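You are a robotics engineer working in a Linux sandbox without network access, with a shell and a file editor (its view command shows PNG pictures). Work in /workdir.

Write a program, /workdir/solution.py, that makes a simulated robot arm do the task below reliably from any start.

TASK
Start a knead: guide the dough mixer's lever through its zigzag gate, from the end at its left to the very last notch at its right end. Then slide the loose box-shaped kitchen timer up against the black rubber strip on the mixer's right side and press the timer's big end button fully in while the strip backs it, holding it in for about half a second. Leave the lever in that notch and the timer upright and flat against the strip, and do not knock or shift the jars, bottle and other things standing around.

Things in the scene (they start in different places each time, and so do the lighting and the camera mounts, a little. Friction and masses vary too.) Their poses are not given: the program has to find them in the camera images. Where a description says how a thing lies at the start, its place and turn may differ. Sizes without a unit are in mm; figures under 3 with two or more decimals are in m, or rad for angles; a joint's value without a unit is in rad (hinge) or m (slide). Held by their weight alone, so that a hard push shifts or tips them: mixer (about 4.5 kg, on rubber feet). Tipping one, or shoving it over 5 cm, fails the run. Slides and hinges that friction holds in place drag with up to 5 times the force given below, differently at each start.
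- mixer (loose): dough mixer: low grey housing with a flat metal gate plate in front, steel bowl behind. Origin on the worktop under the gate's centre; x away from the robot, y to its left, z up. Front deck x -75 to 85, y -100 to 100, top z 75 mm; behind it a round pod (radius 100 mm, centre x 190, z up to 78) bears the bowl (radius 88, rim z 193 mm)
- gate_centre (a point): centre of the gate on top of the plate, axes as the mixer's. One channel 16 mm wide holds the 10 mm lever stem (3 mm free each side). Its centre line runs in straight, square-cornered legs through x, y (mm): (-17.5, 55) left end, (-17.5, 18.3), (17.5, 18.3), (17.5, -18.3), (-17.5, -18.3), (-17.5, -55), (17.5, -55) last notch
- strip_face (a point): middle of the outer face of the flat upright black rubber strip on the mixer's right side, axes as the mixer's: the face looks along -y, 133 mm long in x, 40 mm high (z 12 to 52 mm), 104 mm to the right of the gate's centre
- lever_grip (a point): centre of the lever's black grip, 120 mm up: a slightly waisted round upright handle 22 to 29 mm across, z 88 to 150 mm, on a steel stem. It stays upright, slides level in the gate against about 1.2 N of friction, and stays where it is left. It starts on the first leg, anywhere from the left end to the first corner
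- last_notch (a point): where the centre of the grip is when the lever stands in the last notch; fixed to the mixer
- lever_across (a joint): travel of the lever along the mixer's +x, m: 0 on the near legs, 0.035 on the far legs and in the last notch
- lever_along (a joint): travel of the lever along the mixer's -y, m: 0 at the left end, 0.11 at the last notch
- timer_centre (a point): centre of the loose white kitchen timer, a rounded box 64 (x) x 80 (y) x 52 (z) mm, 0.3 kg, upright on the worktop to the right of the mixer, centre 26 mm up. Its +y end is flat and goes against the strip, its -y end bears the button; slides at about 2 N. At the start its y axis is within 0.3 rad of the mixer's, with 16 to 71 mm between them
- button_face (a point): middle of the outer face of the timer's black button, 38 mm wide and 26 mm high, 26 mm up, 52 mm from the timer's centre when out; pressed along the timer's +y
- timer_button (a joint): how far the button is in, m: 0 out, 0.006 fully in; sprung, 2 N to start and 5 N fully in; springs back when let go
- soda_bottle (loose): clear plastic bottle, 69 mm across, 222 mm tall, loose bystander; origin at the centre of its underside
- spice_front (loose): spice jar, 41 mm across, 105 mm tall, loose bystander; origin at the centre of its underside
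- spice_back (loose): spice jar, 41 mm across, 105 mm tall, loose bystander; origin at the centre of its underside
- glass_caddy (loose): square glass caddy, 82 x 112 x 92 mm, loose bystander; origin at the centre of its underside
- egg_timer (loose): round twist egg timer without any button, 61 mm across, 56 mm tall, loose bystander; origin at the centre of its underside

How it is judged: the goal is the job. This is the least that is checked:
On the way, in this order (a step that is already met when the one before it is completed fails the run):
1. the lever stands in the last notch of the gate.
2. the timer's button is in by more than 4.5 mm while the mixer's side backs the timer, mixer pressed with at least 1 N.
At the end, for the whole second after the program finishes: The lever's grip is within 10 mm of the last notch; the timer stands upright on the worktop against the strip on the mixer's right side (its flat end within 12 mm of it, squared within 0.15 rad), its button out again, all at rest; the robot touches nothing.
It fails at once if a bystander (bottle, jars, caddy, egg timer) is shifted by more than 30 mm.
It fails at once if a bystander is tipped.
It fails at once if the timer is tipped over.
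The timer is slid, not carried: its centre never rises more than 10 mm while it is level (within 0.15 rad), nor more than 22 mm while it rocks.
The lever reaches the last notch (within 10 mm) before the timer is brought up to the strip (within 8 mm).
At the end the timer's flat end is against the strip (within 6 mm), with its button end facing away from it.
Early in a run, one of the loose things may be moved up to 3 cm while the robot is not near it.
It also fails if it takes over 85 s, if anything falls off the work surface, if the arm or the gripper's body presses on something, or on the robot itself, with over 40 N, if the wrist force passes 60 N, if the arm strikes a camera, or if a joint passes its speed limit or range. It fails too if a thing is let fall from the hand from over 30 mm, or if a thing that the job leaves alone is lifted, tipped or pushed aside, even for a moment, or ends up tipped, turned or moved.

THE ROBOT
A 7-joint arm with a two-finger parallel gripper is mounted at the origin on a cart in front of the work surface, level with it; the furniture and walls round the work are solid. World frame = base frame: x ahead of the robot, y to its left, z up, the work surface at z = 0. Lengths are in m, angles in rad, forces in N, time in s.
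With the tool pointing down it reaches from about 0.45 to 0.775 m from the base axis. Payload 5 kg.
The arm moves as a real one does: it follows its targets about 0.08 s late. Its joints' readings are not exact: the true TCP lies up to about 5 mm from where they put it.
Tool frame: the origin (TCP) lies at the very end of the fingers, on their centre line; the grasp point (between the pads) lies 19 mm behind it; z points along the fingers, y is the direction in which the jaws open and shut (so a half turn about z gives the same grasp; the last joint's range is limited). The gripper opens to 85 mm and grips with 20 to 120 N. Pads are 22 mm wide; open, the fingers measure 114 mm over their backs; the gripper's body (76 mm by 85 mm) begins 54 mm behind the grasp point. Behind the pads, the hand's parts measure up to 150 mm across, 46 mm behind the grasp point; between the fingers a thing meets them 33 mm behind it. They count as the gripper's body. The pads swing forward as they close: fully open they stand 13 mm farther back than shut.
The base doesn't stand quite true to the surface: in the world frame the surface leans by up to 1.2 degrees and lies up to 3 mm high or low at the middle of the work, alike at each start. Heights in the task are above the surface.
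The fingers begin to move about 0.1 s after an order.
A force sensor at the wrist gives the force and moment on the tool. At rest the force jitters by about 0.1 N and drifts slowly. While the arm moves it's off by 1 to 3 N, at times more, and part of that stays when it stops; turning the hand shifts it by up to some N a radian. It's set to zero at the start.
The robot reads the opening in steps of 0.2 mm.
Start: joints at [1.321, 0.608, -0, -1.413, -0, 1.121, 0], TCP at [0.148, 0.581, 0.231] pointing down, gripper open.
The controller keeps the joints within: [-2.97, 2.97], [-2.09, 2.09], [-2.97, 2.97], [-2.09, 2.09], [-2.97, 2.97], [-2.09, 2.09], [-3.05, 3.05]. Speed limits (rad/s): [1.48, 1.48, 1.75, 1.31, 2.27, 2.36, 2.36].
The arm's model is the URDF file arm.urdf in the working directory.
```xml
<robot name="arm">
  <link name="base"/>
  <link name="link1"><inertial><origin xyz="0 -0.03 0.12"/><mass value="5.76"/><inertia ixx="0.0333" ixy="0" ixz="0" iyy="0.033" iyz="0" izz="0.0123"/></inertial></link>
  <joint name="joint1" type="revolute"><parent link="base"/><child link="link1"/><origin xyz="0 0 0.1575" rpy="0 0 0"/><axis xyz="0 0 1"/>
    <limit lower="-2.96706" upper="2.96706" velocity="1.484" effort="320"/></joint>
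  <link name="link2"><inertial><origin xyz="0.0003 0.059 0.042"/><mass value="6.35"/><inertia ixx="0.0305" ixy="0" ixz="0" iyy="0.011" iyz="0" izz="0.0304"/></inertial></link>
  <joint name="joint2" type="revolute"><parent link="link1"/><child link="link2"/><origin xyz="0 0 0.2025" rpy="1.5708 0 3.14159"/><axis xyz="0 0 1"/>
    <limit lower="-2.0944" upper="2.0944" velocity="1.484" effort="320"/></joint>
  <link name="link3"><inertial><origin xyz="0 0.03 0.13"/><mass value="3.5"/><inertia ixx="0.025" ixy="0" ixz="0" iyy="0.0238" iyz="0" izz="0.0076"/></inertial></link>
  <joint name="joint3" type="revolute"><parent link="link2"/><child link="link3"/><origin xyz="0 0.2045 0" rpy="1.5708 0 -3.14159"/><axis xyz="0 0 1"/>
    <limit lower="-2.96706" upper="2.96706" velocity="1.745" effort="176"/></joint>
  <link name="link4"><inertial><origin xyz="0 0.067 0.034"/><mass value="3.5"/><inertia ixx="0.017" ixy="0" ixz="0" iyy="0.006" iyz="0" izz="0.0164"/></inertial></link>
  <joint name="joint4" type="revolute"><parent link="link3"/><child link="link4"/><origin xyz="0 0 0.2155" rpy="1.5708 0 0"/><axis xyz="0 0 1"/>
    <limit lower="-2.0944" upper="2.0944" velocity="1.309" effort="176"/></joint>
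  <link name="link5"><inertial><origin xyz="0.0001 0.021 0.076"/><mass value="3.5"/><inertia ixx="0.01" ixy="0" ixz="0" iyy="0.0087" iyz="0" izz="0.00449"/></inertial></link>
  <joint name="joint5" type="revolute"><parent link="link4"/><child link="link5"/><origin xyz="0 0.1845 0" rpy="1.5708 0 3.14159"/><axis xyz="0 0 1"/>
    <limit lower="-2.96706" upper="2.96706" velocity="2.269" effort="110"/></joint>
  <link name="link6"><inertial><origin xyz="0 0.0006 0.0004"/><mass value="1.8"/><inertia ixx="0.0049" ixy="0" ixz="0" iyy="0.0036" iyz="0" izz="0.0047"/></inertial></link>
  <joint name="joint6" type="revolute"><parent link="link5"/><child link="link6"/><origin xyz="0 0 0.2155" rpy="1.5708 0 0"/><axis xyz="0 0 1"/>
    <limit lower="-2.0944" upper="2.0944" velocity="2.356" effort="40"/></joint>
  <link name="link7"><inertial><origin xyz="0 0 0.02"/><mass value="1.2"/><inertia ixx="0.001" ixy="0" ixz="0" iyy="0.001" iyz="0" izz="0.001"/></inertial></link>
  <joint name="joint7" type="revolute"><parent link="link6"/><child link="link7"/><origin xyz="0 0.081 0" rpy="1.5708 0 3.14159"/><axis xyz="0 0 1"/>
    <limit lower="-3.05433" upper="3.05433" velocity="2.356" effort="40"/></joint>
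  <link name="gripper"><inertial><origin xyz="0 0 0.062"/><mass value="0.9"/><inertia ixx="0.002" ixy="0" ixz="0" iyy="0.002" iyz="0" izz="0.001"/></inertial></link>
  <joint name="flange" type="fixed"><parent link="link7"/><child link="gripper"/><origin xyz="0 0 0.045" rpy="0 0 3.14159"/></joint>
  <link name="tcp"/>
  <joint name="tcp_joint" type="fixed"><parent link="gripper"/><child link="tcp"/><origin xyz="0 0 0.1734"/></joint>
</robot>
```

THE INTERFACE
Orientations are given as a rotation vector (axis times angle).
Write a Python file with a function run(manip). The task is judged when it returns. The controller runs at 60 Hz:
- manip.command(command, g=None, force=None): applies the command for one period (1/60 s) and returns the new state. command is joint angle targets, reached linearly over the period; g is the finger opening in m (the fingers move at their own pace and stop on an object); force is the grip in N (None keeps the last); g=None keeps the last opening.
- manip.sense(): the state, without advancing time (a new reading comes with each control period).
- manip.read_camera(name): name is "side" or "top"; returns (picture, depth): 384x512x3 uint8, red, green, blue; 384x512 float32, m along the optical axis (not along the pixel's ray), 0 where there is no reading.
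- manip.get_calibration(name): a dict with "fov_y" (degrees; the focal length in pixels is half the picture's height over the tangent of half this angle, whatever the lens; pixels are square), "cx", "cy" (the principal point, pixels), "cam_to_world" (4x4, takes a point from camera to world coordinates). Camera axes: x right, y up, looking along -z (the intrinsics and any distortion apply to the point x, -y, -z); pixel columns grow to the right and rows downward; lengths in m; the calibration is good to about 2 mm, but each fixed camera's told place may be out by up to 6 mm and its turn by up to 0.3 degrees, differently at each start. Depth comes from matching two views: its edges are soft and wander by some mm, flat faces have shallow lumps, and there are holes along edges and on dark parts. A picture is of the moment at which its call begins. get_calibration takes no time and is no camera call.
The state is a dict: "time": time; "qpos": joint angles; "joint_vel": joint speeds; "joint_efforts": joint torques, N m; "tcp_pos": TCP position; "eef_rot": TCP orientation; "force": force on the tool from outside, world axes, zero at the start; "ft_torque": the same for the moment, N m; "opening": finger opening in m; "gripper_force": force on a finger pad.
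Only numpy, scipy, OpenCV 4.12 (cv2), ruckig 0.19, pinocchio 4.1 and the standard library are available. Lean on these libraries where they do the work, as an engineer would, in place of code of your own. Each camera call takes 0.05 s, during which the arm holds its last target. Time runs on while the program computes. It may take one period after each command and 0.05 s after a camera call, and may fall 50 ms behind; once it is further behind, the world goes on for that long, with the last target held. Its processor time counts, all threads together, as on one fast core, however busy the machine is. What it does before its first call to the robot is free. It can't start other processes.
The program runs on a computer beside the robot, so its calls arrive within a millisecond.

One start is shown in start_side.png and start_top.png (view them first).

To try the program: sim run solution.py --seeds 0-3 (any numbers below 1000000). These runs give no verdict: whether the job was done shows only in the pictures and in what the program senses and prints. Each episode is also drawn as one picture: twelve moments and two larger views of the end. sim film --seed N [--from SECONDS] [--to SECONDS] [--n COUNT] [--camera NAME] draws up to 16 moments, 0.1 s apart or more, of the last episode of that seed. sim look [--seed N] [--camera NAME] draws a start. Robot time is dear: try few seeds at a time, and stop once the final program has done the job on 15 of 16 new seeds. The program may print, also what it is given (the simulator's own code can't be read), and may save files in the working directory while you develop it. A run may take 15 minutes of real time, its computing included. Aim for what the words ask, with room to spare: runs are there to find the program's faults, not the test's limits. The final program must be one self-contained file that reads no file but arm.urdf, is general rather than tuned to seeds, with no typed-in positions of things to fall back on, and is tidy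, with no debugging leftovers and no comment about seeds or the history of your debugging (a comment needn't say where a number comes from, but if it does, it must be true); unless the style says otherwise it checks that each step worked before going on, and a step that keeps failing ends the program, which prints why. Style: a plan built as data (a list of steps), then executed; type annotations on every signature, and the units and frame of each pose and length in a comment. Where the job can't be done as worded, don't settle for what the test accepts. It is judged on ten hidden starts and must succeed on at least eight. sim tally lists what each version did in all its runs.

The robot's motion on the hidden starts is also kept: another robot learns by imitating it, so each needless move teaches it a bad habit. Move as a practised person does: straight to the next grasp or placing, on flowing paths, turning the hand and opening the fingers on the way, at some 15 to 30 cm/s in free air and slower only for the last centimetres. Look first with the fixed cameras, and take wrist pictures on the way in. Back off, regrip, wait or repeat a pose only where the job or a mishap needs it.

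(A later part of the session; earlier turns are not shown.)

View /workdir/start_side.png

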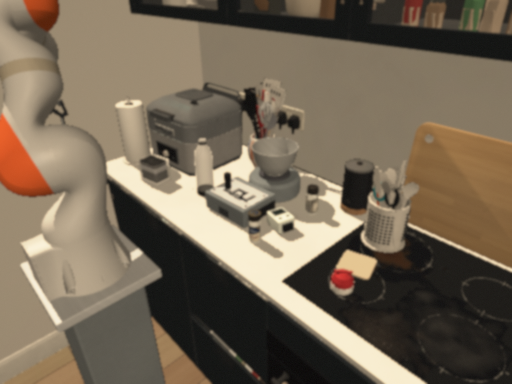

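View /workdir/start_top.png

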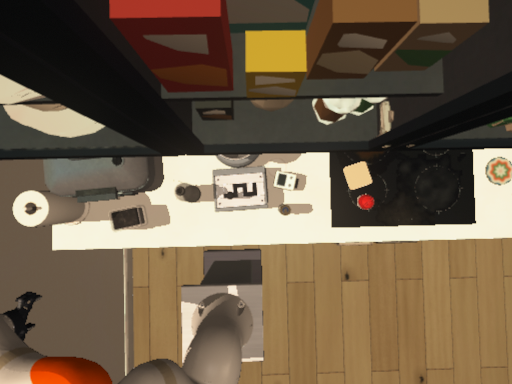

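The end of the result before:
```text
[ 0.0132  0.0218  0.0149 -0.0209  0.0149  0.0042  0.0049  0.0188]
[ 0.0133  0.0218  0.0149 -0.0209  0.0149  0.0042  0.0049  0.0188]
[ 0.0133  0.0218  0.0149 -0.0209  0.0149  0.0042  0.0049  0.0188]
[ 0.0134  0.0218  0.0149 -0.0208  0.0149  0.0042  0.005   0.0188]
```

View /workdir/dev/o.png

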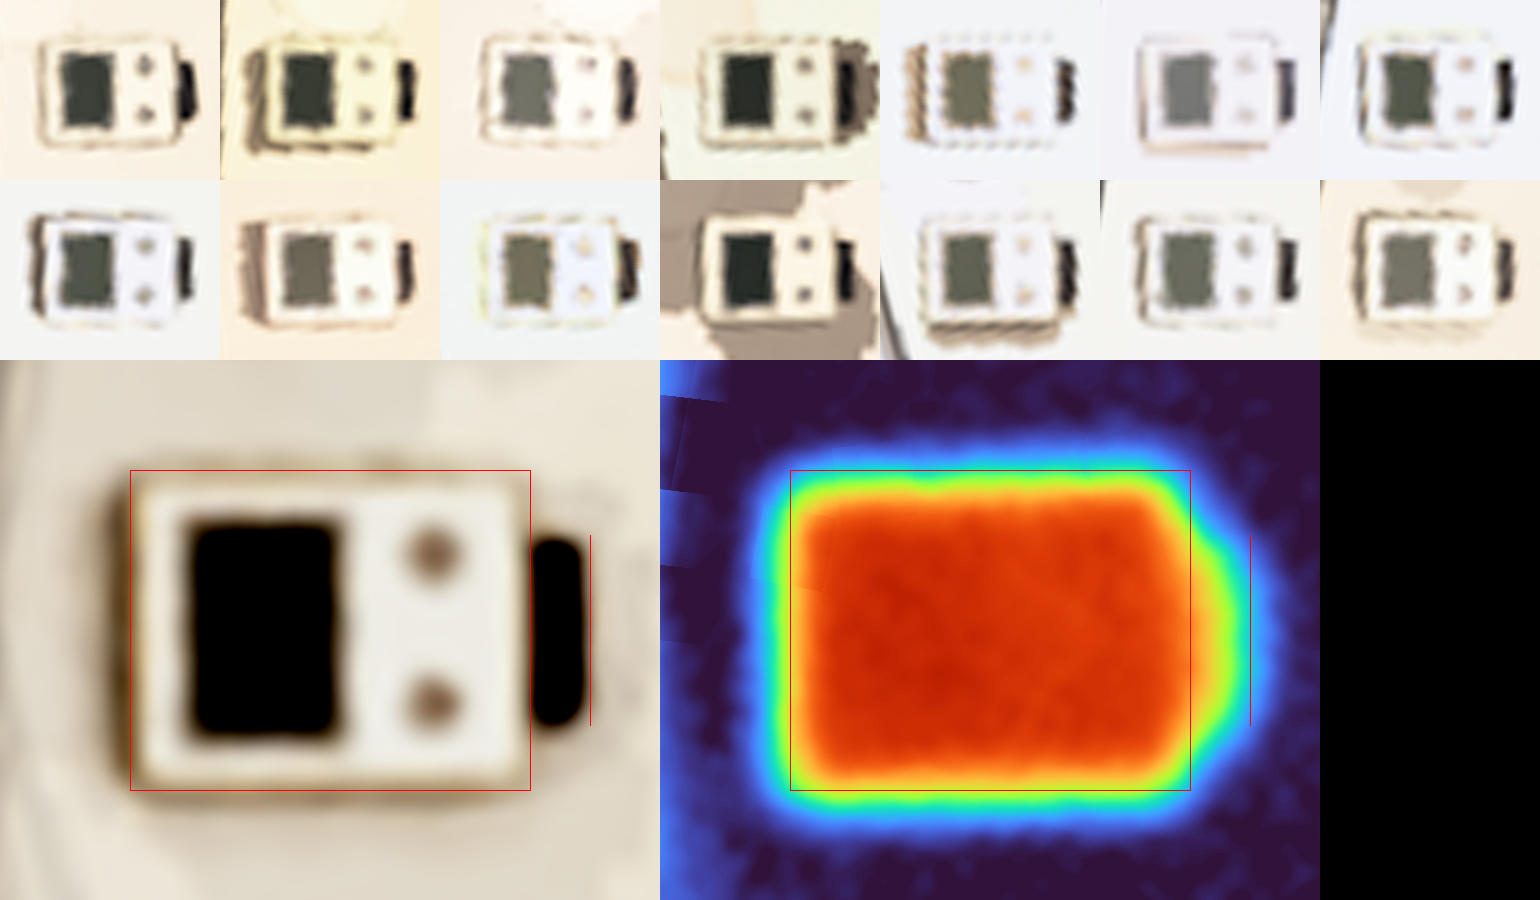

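```bash
cd /workdir; cat > solution.py <<'E'
"""Start a knead: guide the mixer's lever through its gate, slide the timer to the strip, press its button.

Units are m, rad, s and N throughout.

Frames
  world  the robot's base: x ahead, y left, z up.
  mixer  on the worktop under the gate's centre: x away from the robot, y to the mixer's left.
  timer  on the worktop under the timer's centre: +y towards its flat end, -y towards its button.
  A "height" is measured from the worktop; a "z" is in the world frame.

Poses
  flat pose  [x, y, yaw] of the mixer or timer frame, in the world frame.
  hand pose  [x, y, z, yaw, lean_x, lean_y] of the TCP, in the world frame. With yaw and lean zero the
             fingers point down and the jaws open along y; the lean is a level rotation vector.
"""
from __future__ import annotations

from dataclasses import dataclass, field
from itertools import product
from pathlib import Path
from typing import Any, Callable, Protocol

import cv2
import numpy as np
import pinocchio as pin
import ruckig
from scipy.optimize import least_squares
from scipy.spatial import cKDTree
from scipy.special import expit

Array = np.ndarray
cv2.setNumThreads(1)
PERIOD = 1 / 60  # s

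# The mixer: m, mixer frame.
GATE = np.array([(-17.5, 55), (-17.5, 18.3), (17.5, 18.3), (17.5, -18.3),
                 (-17.5, -18.3), (-17.5, -55), (17.5, -55)]) / 1000  # centre line, left end to last notch
GATE_HALF_WIDTH = 0.008
GATE_PLAY = 0.003  # free on each side of the stem
PLATE_HEIGHT = 0.076
LEVER_TOP = 0.150
STRIP_Y = -0.104

# The timer: m, timer frame.
TIMER_HEIGHT = 0.052
TIMER_HALF_WIDTH = 0.032
FLAT_END_Y = 0.040
BUTTON_Y = -0.052
BUTTON_TRAVEL = 0.006


class Failure(Exception):
    """A step did not do what it should; the message says why."""


# ---------------------------------------------------------------- geometry

def turn(angle: float) -> Array:
    """The 2x2 rotation by an angle (rad)."""
    c, s = np.cos(angle), np.sin(angle)
    return np.array([[c, -s], [s, c]])


def to_world(frame: Array, xy: Array) -> Array:
    """Points (m) given in the frame with this flat pose, in the world frame."""
    return np.asarray(xy) @ turn(frame[2]).T + frame[:2]


def to_local(frame: Array, xy: Array) -> Array:
    """World points (m), in the frame with this flat pose."""
    return (np.asarray(xy) - frame[:2]) @ turn(frame[2])


def hand_rotation(pose: Array) -> Array:
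    """The tool-to-world rotation matrix of a hand pose."""
    return pin.exp3(np.array([pose[4], pose[5], 0.0])) @ pin.rpy.rpyToMatrix(np.pi, 0.0, pose[3])


# ---------------------------------------------------------------- vision

@dataclass(frozen=True)
class Mark:
    """A level dark rectangle on a thing: centre, half sizes and height (m, the thing's frame)."""
    x: float
    y: float
    half_x: float
    half_y: float
    height: float


@dataclass(frozen=True)
class Pattern:
    """The dark marks on a thing's light top."""
    name: str
    height: float  # of the top, m
    low: tuple[float, float]  # corners of the part that is compared with the picture: m, the thing's frame
    high: tuple[float, float]
    shades: tuple[tuple[Mark, ...], ...]  # marks, grouped by their shade of grey


CHANNEL = tuple(Mark(*(a + b) / 2, *(abs(b - a) / 2 + GATE_HALF_WIDTH), PLATE_HEIGHT)
                for a, b in zip(GATE, GATE[1:]))
GATE_PATTERN = Pattern("gate", PLATE_HEIGHT, (-0.042, -0.078), (0.042, 0.078), (CHANNEL,))
DISPLAY = (Mark(0.0, 0.0134, 0.022, 0.015, TIMER_HEIGHT),)
KEYS = tuple(Mark(x, -0.021, 0.004, 0.004, TIMER_HEIGHT) for x in (-0.015, 0.015))
BUTTON = (Mark(0.0, -0.047, 0.019, 0.005, 0.039),)
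TIMER_PATTERN = Pattern("timer", TIMER_HEIGHT, (-0.028, -0.058), (0.028, 0.036), (DISPLAY, KEYS, BUTTON))


class Camera:
    """A fixed camera and its latest picture."""

    def __init__(self, manip: Any, name: str, blur: float) -> None:
        """blur: the width (m) over which an edge on the worktop fades in this camera's pictures."""
        self.manip, self.name, self.blur = manip, name, blur
        calibration = manip.get_calibration(name)
        focal = 192 / np.tan(np.radians(calibration["fov_y"]) / 2)  # pixels
        to_camera = np.array([[1, 0, -calibration["cx"]], [0, -1, calibration["cy"]], [0, 0, -focal]]) / focal
        self.origin = calibration["cam_to_world"][:3, 3]  # m, world
        self.to_ray = calibration["cam_to_world"][:3, :3] @ to_camera  # pixel to world step per m of depth
        rows, columns = np.mgrid[:384, :512].astype(np.float32)
        self.rays = cv2.transform(cv2.merge([columns, rows, np.ones_like(rows)]), self.to_ray)
        self.grey = self.depth = np.zeros((384, 512), np.float32)

    def shoot(self) -> None:
        """Take a new picture."""
        colour, self.depth = self.manip.read_camera(self.name)
        self.grey = cv2.cvtColor(colour, cv2.COLOR_RGB2GRAY).astype(np.float32) / 255

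    def cloud(self) -> Array:
        """Points seen (m, world), thinned, without those that float between two surfaces."""
        depth = cv2.medianBlur(self.depth, 3)
        step = cv2.morphologyEx(depth, cv2.MORPH_GRADIENT, np.ones((3, 3), np.uint8))
        good = ((depth > 0) & (step < 0.06))[::2, ::2]
        return self.origin + self.rays[::2, ::2][good] * depth[::2, ::2][good, None]

    def homography(self, frame: Array, z: float) -> Array:
        """From (x, y, 1) on the level plane at world z (m), in the frame with this flat pose, to pixels."""
        plane = np.eye(3)
        plane[:2, :2] = turn(frame[2])
        plane[:, 2] = np.array([frame[0], frame[1], z]) - self.origin
        return np.linalg.solve(self.to_ray, plane)


@dataclass(frozen=True)
class Patch:
    """Some pixels of a picture, each with its line of sight."""
    grey: Array
    foot: Array  # where the line meets the worktop: m, world xy
    slope: Array  # change of world xy per m of height
    blur: float  # m

    @staticmethod
    def cut(camera: Camera, pattern: Pattern, frame: Array, floor: float) -> Patch:
        """The pixels on a pattern that has this flat pose, over a worktop at world z = floor (m)."""
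        corners = np.array([[pattern.low, (pattern.low[0], pattern.high[1]),
                             pattern.high, (pattern.high[0], pattern.low[1])]])
        outline = cv2.perspectiveTransform(corners, camera.homography(frame, floor + pattern.height))
        mask = np.zeros(camera.grey.shape, np.uint8)
        inside = cv2.fillConvexPoly(mask, np.round(outline * 16).astype(np.int32), 1, shift=4).nonzero()
        slope = camera.rays[inside][:, :2].astype(float) / camera.rays[inside][:, 2:]
        foot = camera.origin[:2] + slope * (floor - camera.origin[2])
        return Patch(camera.grey[inside].astype(float), foot, slope, camera.blur)

    def cover(self, marks: tuple[Mark, ...], frame: Array) -> Array:
        """How far (0 to 1) each pixel is covered by the marks of a thing with this flat pose."""
        x, y, half_x, half_y, height = np.array([(m.x, m.y, m.half_x, m.half_y, m.height) for m in marks]).T[..., None]
        foot, slope = to_local(frame, self.foot).T, (self.slope @ turn(frame[2])).T
        inside = np.minimum(half_x - abs(foot[0] + slope[0] * height - x), half_y - abs(foot[1] + slope[1] * height - y))
        return expit(4 * inside.max(axis=0) / self.blur)

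    def lever_cover(self, xy: Array) -> Array:
        """How far (0 to 1) each pixel is covered by the lever's grip standing at xy (m, world)."""
        offset = xy - self.foot
        nearest = np.clip((offset * self.slope).sum(1) / ((self.slope ** 2).sum(1) + 1e-9), 0.092, LEVER_TOP - 0.005)
        return expit(4 * (0.014 - np.hypot(*(offset - self.slope * nearest[:, None]).T)) / self.blur)

    def misfit(self, covers: list[Array]) -> Array:
        """The grey levels left unexplained by a light ground with these covers in their best shades."""
        basis = np.array([np.ones_like(self.grey), *covers])
        return np.linalg.solve(basis @ basis.T + 1e-6 * np.eye(len(basis)), basis @ self.grey) @ basis - self.grey

    def gate_misfit(self, mixer: Array, lever: Array) -> Array:
        """The misfit of the gate at this flat pose with the lever at this place (m, mixer frame)."""
        grip = self.lever_cover(to_world(mixer, lever))
        return self.misfit([self.cover(CHANNEL, mixer) * (1 - grip), grip])

    def refine(self, misfit: Callable[[Array], Array], frame: Array, name: str) -> Array:
        """The flat pose near this one that fits the pixels best."""
        fit = least_squares(misfit, frame, x_scale=[0.003, 0.003, 0.08], loss="soft_l1", f_scale=0.05,
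                            ftol=1e-3, max_nfev=12)
        if np.var(fit.fun) > 0.5 * np.var(self.grey):
            raise Failure(f"the {name} cannot be made out in the picture")
        return fit.x


def search(camera: Camera, pattern: Pattern, around: Array, reach: tuple[float, float, float], floor: float) -> Array:
    """The rough flat pose of a pattern within reach (m, m, rad) of the flat pose `around`.

    A place scores by its likeness to the pattern and by the share of it that lies at the pattern's height.
    """
    cell = 0.003  # m
    ys, xs = np.meshgrid(np.arange(pattern.low[1], pattern.high[1], cell),
                         np.arange(pattern.low[0], pattern.high[0], cell), indexing="ij")
    grid = np.c_[xs.ravel(), ys.ravel()]
    ideal = Patch(np.zeros(len(grid)), grid, np.zeros_like(grid), camera.blur)
    template = 1 - ideal.cover(sum(pattern.shades, ()), np.zeros(3)).reshape(xs.shape).astype(np.float32)
    z = camera.origin[2] + camera.rays[..., 2] * camera.depth
    level = (abs(z - floor - pattern.height) < 0.02).astype(np.float32)
    corner = np.array(pattern.low) - reach[:2]
    size = (int(2 * reach[0] / cell) + xs.shape[1], int(2 * reach[1] / cell) + xs.shape[0])
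    from_cells = np.array([[cell, 0, corner[0]], [0, cell, corner[1]], [0, 0, 1]])
    found = []
    for yaw in around[2] + np.linspace(-reach[2], reach[2], 2 * round(reach[2] / 0.1) + 1):
        frame = np.array([*around[:2], yaw])
        warp = camera.homography(frame, floor + pattern.height) @ from_cells
        grey, flat = (cv2.warpPerspective(image, warp, size, flags=cv2.INTER_LINEAR | cv2.WARP_INVERSE_MAP)
                      for image in (camera.grey, level))
        likeness = cv2.matchTemplate(grey, template, cv2.TM_CCOEFF_NORMED)
        share = cv2.blur(flat, template.shape[::-1], anchor=(0, 0))[:likeness.shape[0], :likeness.shape[1]]
        _, score, _, place = cv2.minMaxLoc(likeness * share)
        found.append((score, *to_world(frame, np.array(place) * cell - reach[:2]), yaw))
    score, *pose = max(found)
    if score < 0.3:
        raise Failure(f"the {camera.name} camera does not see the {pattern.name}")
    return np.array(pose)


def gate_point(station: float) -> Array:
    """The point (m, mixer frame) this far (m) along the gate's centre line."""
    return np.array([np.interp(station, STATIONS, axis) for axis in GATE.T])


STATIONS = np.r_[0, np.cumsum(np.linalg.norm(np.diff(GATE, axis=0), axis=1))]  # of the corners, m along the gate


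def find_mixer(camera: Camera, around: Array, reach: tuple[float, float, float], floor: float,
               station: float | None = None) -> tuple[Array, float]:
    """The mixer's flat pose, and how far (m) the lever is along the gate unless that is given."""
    mixer = search(camera, GATE_PATTERN, around, reach, floor)
    patch = Patch.cut(camera, GATE_PATTERN, mixer, floor)

    def best(stations: Array) -> float:
        return min(np.clip(stations, 0, STATIONS[-1]), key=lambda s: np.square(patch.gate_misfit(mixer, gate_point(s))).sum())

    rough = best(np.arange(0, STATIONS[-1] + 0.006, 0.006)) if station is None else station
    lever = gate_point(rough)
    mixer = patch.refine(lambda pose: patch.gate_misfit(pose, lever), mixer, "gate")
    return mixer, best(rough + np.arange(-0.006, 0.0061, 0.00075)) if station is None else station


def find_timer(camera: Camera, around: Array, reach: tuple[float, float, float], floor: float) -> Array:
    """The timer's flat pose."""
    timer = search(camera, TIMER_PATTERN, around, reach, floor)
    patch = Patch.cut(camera, TIMER_PATTERN, timer, floor)
    return patch.refine(lambda pose: patch.misfit([patch.cover(marks, pose) for marks in TIMER_PATTERN.shades]),
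                        timer, "timer")


def fit_worktop(cloud: Array) -> Array:
    """[a, b, c] of the worktop's plane z = a x + b y + c (m, world), from the points within the arm's reach."""
    points = cloud[(abs(cloud[:, 2]) < 0.02) & (cloud[:, 0] > 0.3) & (np.hypot(*cloud[:, :2].T) < 0.8)]
    if len(points) < 200:
        raise Failure("the worktop is not in view")
    for _ in range(4):
        basis = np.c_[points[:, :2], np.ones(len(points))]
        plane = np.linalg.lstsq(basis, points[:, 2], rcond=None)[0]
        error = basis @ plane - points[:, 2]
        points = points[abs(error) < 2.5 * error.std()]
    return plane
E
cat > dev/perc.py <<'E'
import sys,glob,pickle,time,numpy as np
sys.path.insert(0,'.')
import solution as S
class M:
    def __init__(s,d):s.d=d;s.i=0
    def get_calibration(s,n):return s.d[n+'_cal']
    def read_camera(s,n):return s.d[n][s.i]
np.set_printoptions(precision=4,suppress=True,linewidth=200)
for f in sorted(glob.glob('dev/[gh]*.pkl')):
    m=M(pickle.load(open(f,'rb')));t=[time.time()]
    top=S.Camera(m,'top',.0045);side=S.Camera(m,'side',.012);top.shoot();side.shoot();t.append(time.time())
    pl=[S.fit_worktop(c.cloud()) for c in(top,side)];t.append(time.time())
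    z=[p@[.52,-.1,1] for p in pl]
    mx,st=S.find_mixer(top,np.array([.55,0,0]),(.25,.4,.4),z[0]);t.append(time.time())
    tm=S.find_timer(top,np.r_[S.to_world(mx,(0,-.19)),mx[2]],(.1,.1,.5),z[0]);t.append(time.time())
    ms,_=S.find_mixer(side,mx,(.045,.045,.2),z[1],st);t.append(time.time())
    d=(ms-mx)[:2]@S.turn(.85)
    rel=S.to_local(mx,tm[:2]);th=tm[2]-mx[2]
    print(mx,'st %.1f'%(st*1e3),'side-top along/lat',d*1e3,'%.3f'%(ms-mx)[2],'timer',rel,'%.3f'%th,'gap %.3f'%(-.104-rel[1]-.04*np.cos(th)-.032*abs(np.sin(th))),np.array(z),(np.diff(t)*1e3).round())
E
OMP_NUM_THREADS=1 python dev/perc.py
```

```text
[ 0.5377 -0.088  -0.1314] st 39.8 side-top along/lat [-7.0837  7.7266] 0.035 timer [ 0.0273 -0.1812] 0.012 gap 0.037 [ 0.0054 -0.0015] [796.  42. 195.  37.  54.]
[ 0.4946 -0.0566  0.1198] st 8.2 side-top along/lat [-16.786  -12.9976] -0.000 timer [ 0.0191 -0.1691] 0.017 gap 0.025 [-0.0036  0.0058] [460.  38. 139.  46.  46.]
[ 0.5032 -0.0267 -0.0073] st 6.0 side-top along/lat [-3.299   0.4984] 0.018 timer [ 0.0244 -0.188 ] 0.178 gap 0.039 [0.0027 0.0018] [ 77.  24. 145.  50.  52.]
[ 0.5551 -0.0545 -0.1177] st 23.2 side-top along/lat [1.0511 5.9431] 0.002 timer [ 0.0259 -0.2048] -0.130 gap 0.057 [0.0033 0.0052] [  9.  22. 136.  46.  56.]
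[ 0.4722 -0.0953 -0.0729] st 1.5 side-top along/lat [-4.699   2.0719] 0.012 timer [ 0.021 -0.191] -0.272 gap 0.040 [0.0047 0.008 ] [ 23.  27. 123.  46.  49.]
[ 0.4665 -0.0784 -0.0368] st 33.7 side-top along/lat [4.0838 1.5601] 0.036 timer [ 0.0233 -0.1778] 0.088 gap 0.031 [0.0035 0.0058] [ 44.  26. 152.  46.  65.]
[ 0.5079 -0.1165 -0.1322] st 23.2 side-top along/lat [-10.6598  -3.8416] 0.036 timer [ 0.0214 -0.1693] 0.223 gap 0.019 [0.0055 0.0052] [ 43.  23. 144.  46.  58.]
[ 0.4515 -0.1322 -0.0842] st 10.5 side-top along/lat [-8.1865  6.8547] 0.010 timer [ 0.029  -0.2137] 0.188 gap 0.064 [0.0053 0.007 ] [ 11.  25. 146.  44.  52.]
[ 0.5187 -0.1574 -0.1116] st 16.5 side-top along/lat [-4.0754  4.6578] 0.008 timer [ 0.0181 -0.1772] -0.043 gap 0.032 [-0.006   0.0063] [ 12.  25. 129.  43.  53.]
[0.4588 0.0491 0.0646] st 32.2 side-top along/lat [-12.9485  -5.4897] 0.023 timer [ 0.0203 -0.1898] -0.227 gap 0.040 [0.0069 0.0042] [ 10.  24. 133.  30.  53.]
[ 0.5481 -0.0823 -0.1268] st 6.0 side-top along/lat [-2.88  -2.606] 0.026 timer [ 0.0275 -0.212 ] 0.250 gap 0.061 [-0.0038  0.0123] [ 16.  37. 213.  63.  58.]
[ 0.5209 -0.067   0.0646] st 25.5 side-top along/lat [-11.9174  12.2753] 0.036 timer [ 0.0273 -0.1676] -0.310 gap 0.016 [-0.0035  0.0018] [ 25.  46. 181.  32.  53.]
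[ 0.4904 -0.0215 -0.0948] st 12.7 side-top along/lat [-12.1899   5.0271] 0.021 timer [ 0.018  -0.1777] 0.240 gap 0.027 [-0.0021  0.005 ] [ 84.  30. 144.  49.  61.]
[ 0.5058 -0.1234 -0.0832] st 3.7 side-top along/lat [-16.8385   2.9382] 0.026 timer [ 0.03   -0.1803] 0.256 gap 0.029 [0.012  0.0077] [ 12.  28. 169.  51.  59.]
```

```bash
cd /workdir; python - <<'E'
s=open('solution.py').read()
s=s.replace("PLATE_HEIGHT = 0.076\n","CHANNEL_HEIGHT = 0.072  # where the channel looks dark, just under the plate\n").replace("PLATE_HEIGHT","CHANNEL_HEIGHT")
s=s.replace("STATIONS = np.r_[0, np.cumsum(np.linalg.norm(np.diff(GATE, axis=0), axis=1))]  # of the corners, m along the gate\n\n\n","")
s=s.replace("GATE_HALF_WIDTH = 0.008\n","STATIONS = np.r_[0, np.cumsum(np.linalg.norm(np.diff(GATE, axis=0), axis=1))]  # of those points, along the gate\nGATE_HALF_WIDTH = 0.008\n")
open('dev/part1.py','w').write(s)
E
cat > dev/part2.py <<'E'


# ---------------------------------------------------------------- the scene

@dataclass(frozen=True)
class Place:
    """A hand pose tied to a thing: it is turned into world coordinates only when it is needed."""
    frame: str  # "mixer" or "timer"
    x: float  # of the TCP: m, that frame
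    y: float
    height: float  # m
    yaw: float = 0.0  # rad from that frame's axes: 0 has the jaws along its y
    lean: float = 0.0  # rad about that frame's x: the fingers point towards its +y


class Scene:
    """What is known about the things. Flat poses are as the top camera has them."""

    def __init__(self, manip: Any) -> None:
        self.top, self.side = Camera(manip, "top", 0.0045), Camera(manip, "side", 0.012)
        self.mixer = self.timer = self.mixer_from_side = np.zeros(3)  # flat poses
        self.station = 0.0  # of the lever, m along the gate
        self.shift = np.zeros(2)  # from the top camera's xy to the arm's: m, world
        self.worktop = np.zeros(3)  # [a, b, c] of z = a x + b y + c: m, world
        self.top_floor = self.side_floor = 0.0  # the worktop's z at the work as each camera has it: m, world
        self.obstacles = np.zeros((0, 3))  # points: m, world

    def survey(self, arm_points: Array) -> None:
        """Find everything afresh. arm_points (m, world) lie along the arm, which is no obstacle."""
        self.top.shoot()
        self.side.shoot()
        clouds = [self.top.cloud(), self.side.cloud()]
        planes = [fit_worktop(cloud) for cloud in clouds]
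        self.worktop = np.mean(planes, axis=0)
        self.top_floor, self.side_floor = (plane @ [*WORK_CENTRE[:2], 1] for plane in planes)
        self.mixer, self.station = find_mixer(self.top, WORK_CENTRE, WORK_REACH, self.top_floor)
        self.mixer_from_side, _ = find_mixer(self.side, self.mixer, (0.03, 0.03, 0.0), self.side_floor, self.station)
        self.shift = (self.mixer_from_side - self.mixer)[:2] / 2
        beside = np.array([*to_world(self.mixer, (0.0, STRIP_Y - 0.085)), self.mixer[2]])
        self.timer = find_timer(self.top, beside, (0.09, 0.09, 0.5), self.top_floor)
        points = np.vstack(clouds)
        points = points[(points[:, 2] > 0.09) & (points[:, 2] < 0.7) & (np.hypot(*points[:, :2].T) < 0.9)]
        self.obstacles = points[np.isinf(cKDTree(arm_points).query(points, distance_upper_bound=0.16)[0])]

    def resolve(self, place: Place) -> Array:
        """The hand pose of a place."""
        frame = self.mixer if place.frame == "mixer" else self.timer
        xy = to_world(frame, (place.x, place.y)) + self.shift
        return np.array([*xy, self.worktop @ [*xy, 1] + place.height, frame[2] + place.yaw,
                         *turn(frame[2]) @ (place.lean, 0.0)])

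    def timer_on_mixer(self) -> tuple[float, float, float]:
        """The middle of the timer's flat end: its x (m, mixer frame), its gap to the strip (m), its skew (rad)."""
        x, y = to_local(self.mixer, to_world(self.timer, (0.0, FLAT_END_Y)))
        return x, STRIP_Y - y, self.timer[2] - self.mixer[2]

    def lever_is_home(self) -> bool:
        """Whether the lever was last seen in the last notch."""
        return STATIONS[-1] - self.station < 0.006


# ---------------------------------------------------------------- the arm

@dataclass(frozen=True)
class Stroke:
    """A straight change of hand pose. Strokes that overlap in time add up to a flowing path."""
    change: Array
    profile: ruckig.Trajectory  # from 0 to 1
    begins: float  # s, on the arm's clock
    brakes: float
    ends: float

    def done(self, clock: float) -> Array:
        """The part of the change that is made by this time (s)."""
        return self.change * self.profile.at_time(min(clock, self.ends) - self.begins)[0][0]


class Arm:
    """Moves the hand along strokes, one control period at a time."""

    def __init__(self, manip: Any, model: pin.Model) -> None:
        self.manip, self.model, self.data = manip, model, model.createData()
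        self.tcp = model.getFrameId("tcp")
        self.state = manip.sense()
        self.q = np.array(self.state["qpos"])
        pin.framesForwardKinematics(model, self.data, self.q)
        tool = self.data.oMf[self.tcp]
        self.anchor = np.array([*tool.translation, np.arctan2(tool.rotation[1, 0], tool.rotation[0, 0]), 0.0, 0.0])
        self.strokes: list[Stroke] = []  # the commanded hand pose is the anchor plus these
        self.clock = 0.0  # s; runs slow while the hand meets resistance
        self.opening = self.state["opening"]  # commanded, m
        self.forces = deque([np.array(self.state["force"])], maxlen=6)  # the latest readings: N, world
        self.zero = np.zeros(3)  # the reading with nothing touched: N, world

    def pose(self) -> Array:
        """The hand pose that is commanded now."""
        return self.anchor + sum(stroke.done(self.clock) for stroke in self.strokes)

    def goal(self) -> Array:
        """The hand pose at which the strokes end."""
        return self.anchor + sum(stroke.change for stroke in self.strokes)

    def skeleton(self) -> Array:
        """Points along the arm, from its base to the TCP (m, world)."""
        joints = np.array([self.data.oMi[i].translation for i in (0, 2, 4, 6)] + [self.data.oMf[self.tcp].translation])
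        return np.vstack([np.linspace(a, b, 10) for a, b in zip(joints, joints[1:])])

    def tare(self) -> None:
        """Take the latest force readings as zero."""
        self.zero = np.mean(self.forces, axis=0)

    def force(self) -> Array:
        """The force on the hand since the last tare (N, world)."""
        return (self.forces[-1] + self.forces[-2]) / 2 - self.zero

    def start(self, change: Array, speed: float, ramp: float) -> Stroke:
        """Begin a stroke at this speed (m/s), which takes `ramp` (s) to reach and to lose."""
        span = max(np.linalg.norm(change[:3]) / speed, np.linalg.norm(change[3:]) / TURN_RATE, ramp)
        request, profile = ruckig.InputParameter(1), ruckig.Trajectory(1)
        request.current_position, request.target_position = [0.0], [1.0]
        acceleration = 1 / span / (0.6 * ramp)
        request.max_velocity, request.max_acceleration = [1 / span], [acceleration]
        request.max_jerk = [acceleration / (0.4 * ramp)]
        ruckig.Ruckig(1).calculate(request, profile)
        self.strokes.append(Stroke(change, profile, self.clock, self.clock + span, self.clock + profile.duration))
        return self.strokes[-1]

    def halt(self) -> None:
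        """Give up what is left of the strokes."""
        self.anchor, self.strokes = self.pose(), []

    def tick(self, pace: float = 1.0) -> None:
        """Command one period, with the strokes running at this share of their speed."""
        self.clock += pace * PERIOD
        self.anchor = self.anchor + sum(stroke.change for stroke in self.strokes if stroke.ends <= self.clock)
        self.strokes = [stroke for stroke in self.strokes if stroke.ends > self.clock]
        self.q = self.solve(self.pose())
        self.state = self.manip.command(self.q, self.opening, GRIP_FORCE)
        self.forces.append(np.array(self.state["force"]))

    def wait(self, seconds: float) -> None:
        """Run on for this long (s)."""
        for _ in range(round(seconds / PERIOD)):
            self.tick()

    def solve(self, pose: Array) -> Array:
        """Joint angles (rad) for a hand pose close to the last one; the third joint is left alone."""
        q, rotation, moving = self.q.copy(), hand_rotation(pose), [0, 1, 3, 4, 5, 6]
        for _ in range(3):
            pin.framesForwardKinematics(self.model, self.data, q)
            tool = self.data.oMf[self.tcp]
            error = np.r_[pose[:3] - tool.translation, pin.log3(rotation @ tool.rotation.T)]
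            jacobian = pin.computeFrameJacobian(self.model, self.data, q, self.tcp, pin.LOCAL_WORLD_ALIGNED)
            q[moving] += np.linalg.solve(jacobian[:, moving], error)
        if np.any(abs(q) > self.model.upperPositionLimit - 0.008):
            raise Failure("the hand is sent beyond the arm's reach")
        if np.any(abs(q - self.q) > 0.9 * PERIOD * self.model.velocityLimit):
            raise Failure("a joint would have to turn too fast")
        return q


def choose_via(scene: Scene, start: Array, end: Array) -> Array:
    """The hand pose to pass between two others: the smallest detour that keeps clear of the obstacles."""
    tree = cKDTree(scene.obstacles, balanced_tree=False)
    shares = np.linspace(0, 1, 24)
    spheres = np.array([hand_rotation(start + share * (end - start)) @ HAND_SPHERES[:, :3].T for share in shares])
    across = turn(np.pi / 2) @ (end - start)[:2] / np.linalg.norm((end - start)[:2])
    options = []
    for share, aside, rise in product((0.65, 0.85), (0.0, -0.03, 0.03), (0.0, 0.03, 0.06, 0.09)):
        via = start + share * (end - start) + np.array([*aside * across, rise, 0, 0, 0])
        path = np.array([np.interp(shares, (0, share, 1), axis) for axis in zip(start[:3], via[:3], end[:3])]).T
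        centres = path[:, None] + spheres.transpose(0, 2, 1)
        room = tree.query(centres, distance_upper_bound=0.13)[0] - HAND_SPHERES[:, 3]
        crowding = np.square(np.clip(WANTED_ROOM - room.min(axis=1), 0, None) / WANTED_ROOM).sum()
        in_reach = np.linalg.norm(centres[:, -1] - SHOULDER, axis=1).min() > CLOSEST_WRIST
        options.append((not in_reach, np.hypot(aside, rise) + 0.2 * crowding, room.min(), via))
    best = min(options, key=lambda option: option[:2])
    print("via", best)  # DEV
    return best[-1]


# ---------------------------------------------------------------- steps

class Step(Protocol):
    """One entry of the plan. It raises Failure if it does not work."""

    def run(self, arm: Arm, scene: Scene) -> None: ...


@dataclass(frozen=True)
class Move:
    """Go to a place through free air."""
    place: Place
    speed: float  # m/s
    opening: float  # of the fingers, set on the way: m
    ramp: float = 0.35  # s
    flow: bool = True  # the next step begins while this one brakes
    detour: bool = False  # bend the path round obstacles
    guarded: bool = False  # stop at a bump

    def run(self, arm: Arm, scene: Scene) -> None:
        arm.opening = self.opening
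        arm.tare()
        targets = [scene.resolve(self.place)]
        if self.detour:
            targets.insert(0, choose_via(scene, arm.goal(), targets[0]))
        for target in targets:
            stroke = arm.start(target - arm.goal(), self.speed, self.ramp)
            while arm.clock < (stroke.brakes if self.flow else stroke.ends):
                arm.tick()
                if self.guarded and np.linalg.norm(arm.force()) > BUMP_FORCE:
                    raise Failure("the hand bumped into something")


def follow(arm: Arm, change: Array) -> None:
    """Shift the hand's path by a change of hand pose; a large shift is finished before going on."""
    arm.start(change, 0.1, 0.25)
    while np.linalg.norm(change[:2]) > 0.006 and arm.strokes:
        arm.tick()


@dataclass(frozen=True)
class RecheckMixer:
    """With the hand at `place`, hiding the gate from above, see from the side if the mixer has been moved."""
    place: Place

    def run(self, arm: Arm, scene: Scene) -> None:
        scene.side.shoot()
        seen, _ = find_mixer(scene.side, scene.mixer_from_side, (0.04, 0.04, 0.2), scene.side_floor, scene.station)
        moved = seen - scene.mixer_from_side
        print("moved", moved)  # DEV
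        if np.linalg.norm(moved[:2]) > 0.004 or abs(moved[2]) > 0.04:
            scene.mixer, scene.mixer_from_side = scene.mixer + moved, seen
            follow(arm, scene.resolve(self.place) - arm.goal())


@dataclass(frozen=True)
class RecheckTimer:
    """With the hand at `place`, see that the lever is home and where the timer is now."""
    place: Place

    def run(self, arm: Arm, scene: Scene) -> None:
        scene.top.shoot()
        scene.mixer, scene.station = find_mixer(scene.top, scene.mixer, (0.015, 0.015, 0.0), scene.top_floor)
        scene.timer = find_timer(scene.top, scene.timer, (0.04, 0.04, 0.2), scene.top_floor)
        print("recheck", scene.mixer, scene.station, scene.timer, scene.timer_on_mixer())  # DEV
        if not scene.lever_is_home():
            raise Failure("the lever is not in the last notch")
        follow(arm, scene.resolve(self.place) - arm.goal())


def beyond(force: Array, limit: Array | float) -> Array:
    """The part of a force (N) that exceeds a limit (N), axis by axis."""
    return force - np.clip(force, -limit, limit)


@dataclass(frozen=True)
class GripLever:
    """Close on the lever, letting the finger that touches first draw the hand onto the channel's line."""
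    closing_speed: float  # of the opening, m/s

    def run(self, arm: Arm, scene: Scene) -> None:
        across = np.array([*turn(scene.mixer[2])[:, 0], 0.0])
        start = arm.goal()
        held = 0
        for count in range(round(4.0 / PERIOD)):
            if count <= 12:
                arm.tare()
            push = arm.force() @ across
            arm.anchor[:3] += (across * 0.002 * beyond(push, 0.6) + [0, 0, 0.001 * beyond(arm.force()[2], 2.0)]) * PERIOD
            arm.opening = max(0.0, arm.opening - self.closing_speed * PERIOD * np.clip((7 - abs(push)) / 4, 0, 1))
            arm.tick()
            held = held + 1 if arm.state["gripper_force"] > 0.4 * GRIP_FORCE else 0
            if held >= 8 or arm.state["opening"] < 0.016:
                break
        if held < 8 or not 0.016 < arm.state["opening"] < 0.034:
            raise Failure("the fingers did not get hold of the lever")
        arm.opening = 0.0
        scene.shift = scene.shift + (arm.goal() - start)[:2]
        print("grip", arm.state["opening"], (arm.goal() - start)[:3])  # DEV


@dataclass(frozen=True)
class GuideLever:
    """Take the gripped lever along one leg of the gate, giving way to the walls."""
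    leg: tuple[float, float]  # m, mixer frame
    speed: float  # m/s
    flow: bool  # round the corner into the next leg

    def run(self, arm: Arm, scene: Scene) -> None:
        leg = turn(scene.mixer[2]) @ self.leg
        stroke = arm.start(np.array([*leg, scene.worktop[:2] @ leg, 0, 0, 0]), self.speed, 0.2)
        axes = pin.rpy.rpyToMatrix(0.0, 0.0, np.arctan2(leg[1], leg[0]))  # along the leg, across it, up
        deadline = arm.state["time"] + stroke.ends - stroke.begins + 3.0
        pace = 1.0
        while arm.clock < (stroke.brakes if self.flow else stroke.ends):
            force = arm.force() @ axes
            arm.anchor[:3] += axes @ (0.001 * beyond(force, np.array([9.0, 3.0, 3.0]))) * PERIOD
            pace = min(pace + 0.05, np.clip((15 - np.hypot(*force[:2])) / 6, 0, 1))
            arm.tick(pace)
            if arm.state["opening"] < 0.014:
                raise Failure("the lever slipped out of the fingers")
            if arm.state["time"] > deadline:
                raise Failure("the lever is stuck in the gate")


@dataclass(frozen=True)
class Release:
    """Open the fingers until they are off the lever."""
    opening: float  # m

    def run(self, arm: Arm, scene: Scene) -> None:
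        gripped, arm.opening = arm.state["opening"], self.opening
        for _ in range(round(1.5 / PERIOD)):
            arm.tick()
            if arm.state["opening"] > gripped + 0.008:
                return
        raise Failure("the fingers do not open")


@dataclass(frozen=True)
class TouchButton:
    """Advance along the timer's axis until the fingers feel its button."""
    speed: float  # m/s
    limit: float  # m

    def run(self, arm: Arm, scene: Scene) -> None:
        ahead = np.array([*turn(scene.timer[2])[:, 1], 0.0])
        arm.wait(0.25)
        arm.tare()
        stroke = arm.start(np.r_[ahead * self.limit, 0, 0, 0], self.speed, 0.2)
        while -arm.force() @ ahead < 1.2:
            if arm.clock > stroke.ends:
                raise Failure("the fingers did not meet the timer")
            arm.tick()
        arm.halt()
        print("touch", to_local(scene.timer, arm.state["tcp_pos"][:2] - scene.shift), arm.state["time"])  # DEV


@dataclass(frozen=True)
class SlideTimer:
    """Push the timer up to the strip by its button end, steering it square on the way.

    A pushed box runs like a barrow: a point near its far end keeps to the box's own heading.
    """
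    speed: float  # of the fingers, m/s

    def run(self, arm: Arm, scene: Scene) -> None:
        _, gap, skew = scene.timer_on_mixer()
        barrow = 0.03 - BUTTON_Y  # from the fingers to that point, m
        bend = max(gap - 0.004, 0.03 * abs(skew), 0.001)  # its travel until the timer is square, m
        travel = 0.0
        while travel < max(gap, bend):
            curvature = -skew / bend if travel < bend else 0.0  # rad/m
            heading = turn(arm.anchor[3])
            resistance = -arm.force()[:2] @ heading[:, 1]
            if resistance > 9.0:
                break
            step = self.speed * PERIOD / np.hypot(1, barrow * curvature) * np.clip((10 - resistance) / 6, 0, 1)
            arm.anchor[:2] += heading @ (barrow * curvature * step, step)
            arm.anchor[3] += curvature * step
            arm.anchor[4:] = turn(curvature * step) @ arm.anchor[4:]
            travel += step
            arm.tick()
        print("slid", travel, gap, arm.state["time"])  # DEV


@dataclass(frozen=True)
class PressButton:
    """Press on until the button bottoms with the strip behind the timer, and hold it there."""
    force: float  # N
    hold: float  # s

    def run(self, arm: Arm, scene: Scene) -> None:
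        ahead = turn(arm.anchor[3])[:, 1]
        start, held = arm.anchor[:2].copy(), 0.0
        for _ in range(round(5.0 / PERIOD)):
            pressing = -arm.force()[:2] @ ahead
            arm.anchor[:2] += ahead * 0.002 * (self.force - pressing) * PERIOD
            arm.tick()
            held = held + PERIOD if pressing > 0.8 * self.force else 0.0
            if held >= self.hold:
                print("pressed", (arm.anchor[:2] - start) @ ahead, arm.state["time"])  # DEV
                return
            if (arm.anchor[:2] - start) @ ahead > 0.03:
                break
        raise Failure("the button did not meet a firm stop")


@dataclass(frozen=True)
class Withdraw:
    """Take the hand back along the mixer's -y, and up."""
    back: float  # m
    up: float  # m
    speed: float  # m/s
    flow: bool

    def run(self, arm: Arm, scene: Scene) -> None:
        stroke = arm.start(np.array([*turn(scene.mixer[2]) @ (0, -self.back), self.up, 0, 0, 0]), self.speed, 0.3)
        while arm.clock < (stroke.brakes if self.flow else stroke.ends):
            arm.tick()


@dataclass(frozen=True)
class CheckResult:
    """See that the lever is home and the timer stands flat against the strip."""

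    def run(self, arm: Arm, scene: Scene) -> None:
        scene.top.shoot()
        scene.mixer, scene.station = find_mixer(scene.top, scene.mixer, (0.03, 0.03, 0.1), scene.top_floor)
        beside = np.array([*to_world(scene.mixer, (0.0, STRIP_Y - 0.06)), scene.mixer[2]])
        scene.timer = find_timer(scene.top, beside, (0.09, 0.06, 0.5), scene.top_floor)
        x, gap, skew = scene.timer_on_mixer()
        print("final", scene.mixer, scene.station, x, gap, skew)  # DEV
        if not scene.lever_is_home():
            raise Failure("the lever is not in the last notch")
        if gap > 0.004 or abs(skew) > 0.08:
            raise Failure(f"the timer ended {gap * 1000:.0f} mm from the strip and {skew:.2f} rad askew")


# ---------------------------------------------------------------- the plan

def lever_steps(scene: Scene) -> list[Step]:
    """Grip the lever with the jaws across the first leg, take it to the last notch, and slip off it."""
    lever = gate_point(scene.station)
    over, near, grip = (Place("mixer", *lever, height, np.pi / 2) for height in (0.205, 0.170, 0.110))
    legs = np.diff([lever, *GATE[STATIONS > scene.station]], axis=0)
    return [
        Move(over, 0.28, 0.068, ramp=0.45, detour=True),
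        Move(near, 0.10, 0.068),
        RecheckMixer(near),
        Move(grip, 0.10, 0.068, flow=False, guarded=True),
        GripLever(0.04),
        *(GuideLever(tuple(leg), 0.045, flow=i < len(legs) - 1) for i, leg in enumerate(legs)),
        Release(0.05),
        Withdraw(0.06, 0.005, 0.15, flow=True),
    ]


def timer_steps() -> list[Step]:
    """Come down behind the timer with the fingers shut and leaning clear of the top camera, slide, press, leave."""
    over, behind = (Place("timer", 0.0, BUTTON_Y - 0.028, height, lean=0.4) for height in (0.085, 0.022))
    return [
        Move(over, 0.22, 0.0, detour=True, flow=False),
        RecheckTimer(over),
        Move(behind, 0.10, 0.0, flow=False, guarded=True),
        TouchButton(0.025, 0.05),
        SlideTimer(0.035),
        PressButton(11.0, 0.55),
        Withdraw(0.018, 0.0, 0.05, flow=True),
        Withdraw(0.015, 0.07, 0.15, flow=False),
        CheckResult(),
    ]


def run(manip: Any) -> None:
    """Do the job."""
    model = pin.buildModelFromUrdf("arm.urdf")
    scene, arm = Scene(manip), Arm(manip, model)
    scene.survey(arm.skeleton())
    print("survey", scene.mixer, scene.station, scene.timer_on_mixer(), scene.shift, scene.worktop)  # DEV
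    for step in lever_steps(scene) + timer_steps():
        print(type(step).__name__, round(manip.sense()["time"], 2))  # DEV
        step.run(arm, scene)
E
python - <<'E'
s=open('/workdir/dev/part1.py').read()
s=s.replace("from dataclasses import dataclass, field","from collections import deque\nfrom dataclasses import dataclass").replace("from pathlib import Path\n","")
s=s.replace('''

class Failure(''','''
# The robot.
WORK_CENTRE = np.array([0.55, 0.0, 0.0])  # flat pose in the middle of what the arm reaches
WORK_REACH = (0.25, 0.40, 0.4)  # how far from it the mixer is sought: m, m, rad
SHOULDER = np.array([0.0, 0.0, 0.36])  # m, world
CLOSEST_WRIST = 0.425  # m from the shoulder, short of the elbow's limit
HAND_SPHERES = np.array([  # x, y, z, radius: m, tool frame; fingers, knuckles, body, flange, wrist
    (0, -0.03, -0.015, 0.017), (0, 0.03, -0.015, 0.017), (0, -0.048, -0.07, 0.025), (0, 0.048, -0.07, 0.025),
    (0, 0, -0.12, 0.045), (0, 0, -0.21, 0.06), (0, 0, -0.30, 0.08)])
WANTED_ROOM = 0.04  # m round those spheres on a free-air path
TURN_RATE = 1.5  # of the hand, rad/s
GRIP_FORCE = 30.0  # N
BUMP_FORCE = 10.0  # N


class Failure(''',1)
open('/workdir/solution.py','w').write(s+open('/workdir/dev/part2.py').read())
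E
cat > dev/mk.py <<'E'
import sys
s=open('/workdir/solution.py').read()
s+='''
import pickle as _p, os as _o
np.set_printoptions(precision=4,suppress=True,linewidth=200)
_run=run
class _W:
    def __init__(s,m): s.m=m;s.log=[];s.pics=[];s.cal={}
    def command(s,q,g=None,force=None):
        st=s.m.command(q,g,force);s.log.append((q.copy(),g,st));return st
    def sense(s): return s.m.sense()
    def get_calibration(s,n): s.cal[n]=s.m.get_calibration(n);return s.cal[n]
    def read_camera(s,n):
        t=s.m.sense()['time'];r=s.m.read_camera(n);s.pics.append((n,t,r));return r
def run(manip):
    w=_W(manip)
    try: _run(w)
    finally:
        nm='%d'%abs(int(w.cal['top']['cam_to_world'][0,3]*1e7)%100000);print('log',nm)
        _p.dump((w.log,w.pics,w.cal),open('/workdir/dev/log_%s.pk'%nm,'wb'))
'''
if len(sys.argv)>1: s+=open(sys.argv[1]).read()
open('/workdir/dev/logged.py','w').write(s)
E
cat > dev/fake.py <<'E'
import sys,glob,pickle,time,numpy as np
sys.path.insert(0,'.')
import solution as S, pinocchio as pin
np.set_printoptions(precision=4,suppress=True,linewidth=200)
class M:
    def __init__(s,d):s.d=d;s.st=dict(d['state']);s.qs=[]
    def get_calibration(s,n):return s.d[n+'_cal']
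    def read_camera(s,n):return s.d[n][0]
    def sense(s):return s.st
    def command(s,q,g=None,force=None): s.qs.append(q);s.st['time']+=1/60;return s.st
model=pin.buildModelFromUrdf('arm.urdf')
for f in sorted(glob.glob('dev/[gh]*.pkl')):
    m=M(pickle.load(open(f,'rb')));t=time.time()
    sc,arm=S.Scene(m),S.Arm(m,model);sc.survey(arm.skeleton());t1=time.time()-t
    print(f,round(t1,2),sc.shift,len(sc.obstacles))
    for st in S.lever_steps(sc)+S.timer_steps():
        if isinstance(st,(S.Move,S.GuideLever,S.Withdraw)):
            if isinstance(st,S.Withdraw) and st.back<.05: break
            st.run(arm,sc)
    q=np.array(m.qs);print('   t %.1f'%m.st['time'],abs(q).max(0).round(2),(abs(np.diff(q,axis=0)).max(0)*60/model.velocityLimit).round(2),round(time.time()-t,2))
E
OMP_NUM_THREADS=1 python dev/fake.py
```

```text
dev/g0_909.pkl 0.46 [-0.0026  0.0028] 12302
via (False, np.float64(0.0), np.float64(0.058299906468279566), array([0.3921, 0.1612, 0.2153, 1.3979, 0.    , 0.    ]))
via (False, np.float64(0.0), np.float64(0.05543174823497828), array([ 0.5319, -0.2966,  0.0983,  0.4258,  0.2581, -0.0311]))
   t 11.3 [1.32 1.11 0.   1.99 0.35 1.25 1.78] [0.45 0.25 0.   0.48 0.19 0.21 0.48] 0.77
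dev/g1_913.pkl 0.3 [ 0.0016 -0.0077] 11611
via (False, np.float64(0.06), np.float64(0.050279855029578394), array([0.4249, 0.0702, 0.2697, 1.6291, 0.    , 0.    ]))
via (False, np.float64(0.0), np.float64(0.050422136310193), array([ 0.5394, -0.2626,  0.0973,  0.678 ,  0.2576,  0.0354]))
   t 11.9 [1.32 1.14 0.   1.97 0.3  1.32 1.99] [0.46 0.29 0.   0.52 0.17 0.25 0.52] 0.59
dev/g2_911.pkl 0.27 [0.0014 0.0024] 11911
via (False, np.float64(0.04242640687119285), np.float64(0.04707322578895705), array([0.411 , 0.0929, 0.2398, 1.5265, 0.    , 0.    ]))
via (False, np.float64(0.0), np.float64(0.04843472929011643), array([ 0.5342, -0.2382,  0.0989,  0.6579,  0.2562,  0.0442]))
   t 11.7 [1.32 1.11 0.   2.   0.29 1.3  1.81] [0.46 0.31 0.   0.56 0.19 0.27 0.47] 0.65
dev/g3_910.pkl 0.2 [0.0003 0.005 ] 12435
via (False, np.float64(0.0011284251661882927), np.float64(0.03699543658254542), array([0.4041, 0.1928, 0.2167, 1.4071, 0.    , 0.    ]))
via (False, np.float64(0.0), np.float64(0.05050687114717846), array([ 0.5452, -0.2748,  0.1004,  0.3473,  0.252 , -0.0639]))
   t 11.7 [1.32 1.08 0.   1.92 0.4  1.18 1.73] [0.43 0.23 0.   0.45 0.19 0.18 0.47] 0.47
dev/h_1799217411_1035.pkl 0.17 [-0.0001  0.0018] 12856
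via (False, np.float64(0.03), np.float64(0.06383422541913654), array([0.3499, 0.1782, 0.2483, 1.4359, 0.    , 0.    ]))
via (False, np.float64(0.00032478102629239546), np.float64(0.038879053715901536), array([ 0.4563, -0.3382,  0.0975, -0.0688,  0.3199, -0.1151]))
   t 12.3 [1.32 0.98 0.   2.03 0.41 1.12 1.89] [0.47 0.29 0.   0.49 0.19 0.14 0.44] 0.43
dev/h_1799217416_1034.pkl 0.17 [0.0032 0.0049] 12410
via (False, np.float64(0.03), np.float64(0.05982770984538012), array([0.3463, 0.17  , 0.247 , 1.46  , 0.    , 0.    ]))
via (False, np.float64(0.0), np.float64(0.04001479222382278), array([ 0.488 , -0.2819,  0.1014,  0.5707,  0.2597,  0.0134]))
   t 11.4 [1.32 1.06 0.   2.05 0.3  1.25 1.89] [0.48 0.29 0.   0.5  0.19 0.25 0.49] 0.44
dev/h_1799217420_1032.pkl 0.14 [ 0.0003 -0.0026] 12674
via (False, np.float64(0.0), np.float64(0.06065563079107693), array([0.3737, 0.148 , 0.2177, 1.3977, 0.    , 0.    ]))
via (False, np.float64(0.0), np.float64(0.041457189415744784), array([ 0.513 , -0.3225,  0.1021,  0.5628,  0.2589,  0.0236]))
   t 11.6 [1.32 1.16 0.   2.04 0.27 1.37 1.86] [0.47 0.32 0.   0.58 0.18 0.27 0.47] 0.39
dev/h_1799217448_1041.pkl 0.19 [-0.0029  0.0022] 12156
via (False, np.float64(0.0670820393249937), np.float64(0.05476978084041313), array([0.4194, 0.0275, 0.2741, 1.4611, 0.    , 0.    ]))
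via (False, np.float64(0.0), np.float64(0.05366640392991656), array([ 0.4638, -0.3625,  0.1031,  0.5886,  0.2586,  0.0274]))
   t 11.9 [1.32 1.17 0.   2.02 0.23 1.42 1.97] [0.48 0.4  0.   0.76 0.17 0.33 0.5 ] 0.4
dev/h_1799217590_1074.pkl 0.14 [-0.0008  0.0026] 12615
via (False, np.float64(0.0), np.float64(0.05705920932390056), array([0.3801, 0.1294, 0.2143, 1.4108, 0.    , 0.    ]))
via (False, np.float64(0.003847859782434399), np.float64(0.03705257984005184), array([ 0.51  , -0.3627,  0.0963,  0.4063,  0.2566, -0.0416]))
   t 12.0 [1.32 1.17 0.   2.05 0.33 1.32 1.92] [0.47 0.27 0.   0.5  0.18 0.22 0.51] 0.44
dev/h_1799217616_1068.pkl 0.17 [ 0.0003 -0.0032] 12751
via (False, np.float64(0.0), np.float64(0.061500950782963915), array([0.338 , 0.2476, 0.2173, 1.525 , 0.    , 0.    ]))
via (False, np.float64(0.0), np.float64(0.04796948900306365), array([ 0.4805, -0.1674,  0.1017,  0.4665,  0.2566, -0.0421]))
   t 11.2 [1.32 0.89 0.   2.   0.46 1.12 1.76] [0.45 0.25 0.   0.48 0.21 0.15 0.44] 0.45
dev/h_1799217619_1092.pkl 0.23 [0.0023 0.0008] 13039
via (False, np.float64(0.0), np.float64(0.05932231041698033), array([0.4025, 0.1836, 0.2167, 1.4015, 0.    , 0.    ]))
via (False, np.float64(0.0), np.float64(0.04017046726759512), array([ 0.5583, -0.3128,  0.1007,  0.5865,  0.258 ,  0.0322]))
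   t 11.9 [1.32 1.26 0.   1.93 0.27 1.48 1.77] [0.43 0.4  0.   0.77 0.18 0.33 0.46] 0.54
dev/h_1799217638_1071.pkl 0.25 [-0.0065  0.0024] 12549
via (False, np.float64(0.0), np.float64(0.06477507295627664), array([0.3738, 0.1799, 0.2135, 1.5258, 0.    , 0.    ]))
via (False, np.float64(0.0), np.float64(0.04436015853572284), array([ 0.5354, -0.2625,  0.0953,  0.4135,  0.2522, -0.063 ]))
   t 11.7 [1.32 1.05 0.   2.01 0.42 1.13 1.94] [0.45 0.25 0.   0.49 0.18 0.15 0.49] 0.49
dev/h_1799217722_1101.pkl 0.14 [-0.0035  0.0004] 12565
via (False, np.float64(0.0), np.float64(0.06536624669300341), array([0.3597, 0.2184, 0.2147, 1.4213, 0.    , 0.    ]))
via (False, np.float64(0.0), np.float64(0.043027410223097605), array([ 0.4974, -0.2292,  0.0977,  0.6107,  0.2573,  0.0376]))
   t 11.5 [1.32 1.03 0.   1.99 0.31 1.21 1.73] [0.44 0.27 0.   0.48 0.21 0.24 0.43] 0.39
dev/h_1799217760_1110.pkl 0.15 [-0.0042 -0.0022] 13045
via (False, np.float64(0.0), np.float64(0.059827350127901135), array([0.3694, 0.156 , 0.2205, 1.4293, 0.    , 0.    ]))
via (False, np.float64(0.03221770843127955), np.float64(0.03721232883624342), array([ 0.4933, -0.3402,  0.1066,  0.6327,  0.2561,  0.0446]))
Traceback (most recent call last):
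  File "/workdir/dev/fake.py", line 19, in <module>
    st.run(arm,sc)
    ~~~~~~^^^^^^^^
  File "/workdir/solution.py", line 491, in run
    arm.tick()
    ~~~~~~~~^^
  File "/workdir/solution.py", line 418, in tick
    self.q = self.solve(self.pose())
             ~~~~~~~~~~^^^^^^^^^^^^^
  File "/workdir/solution.py", line 439, in solve
    raise Failure("a joint would have to turn too fast")
solution.Failure: a joint would have to turn too fast
```

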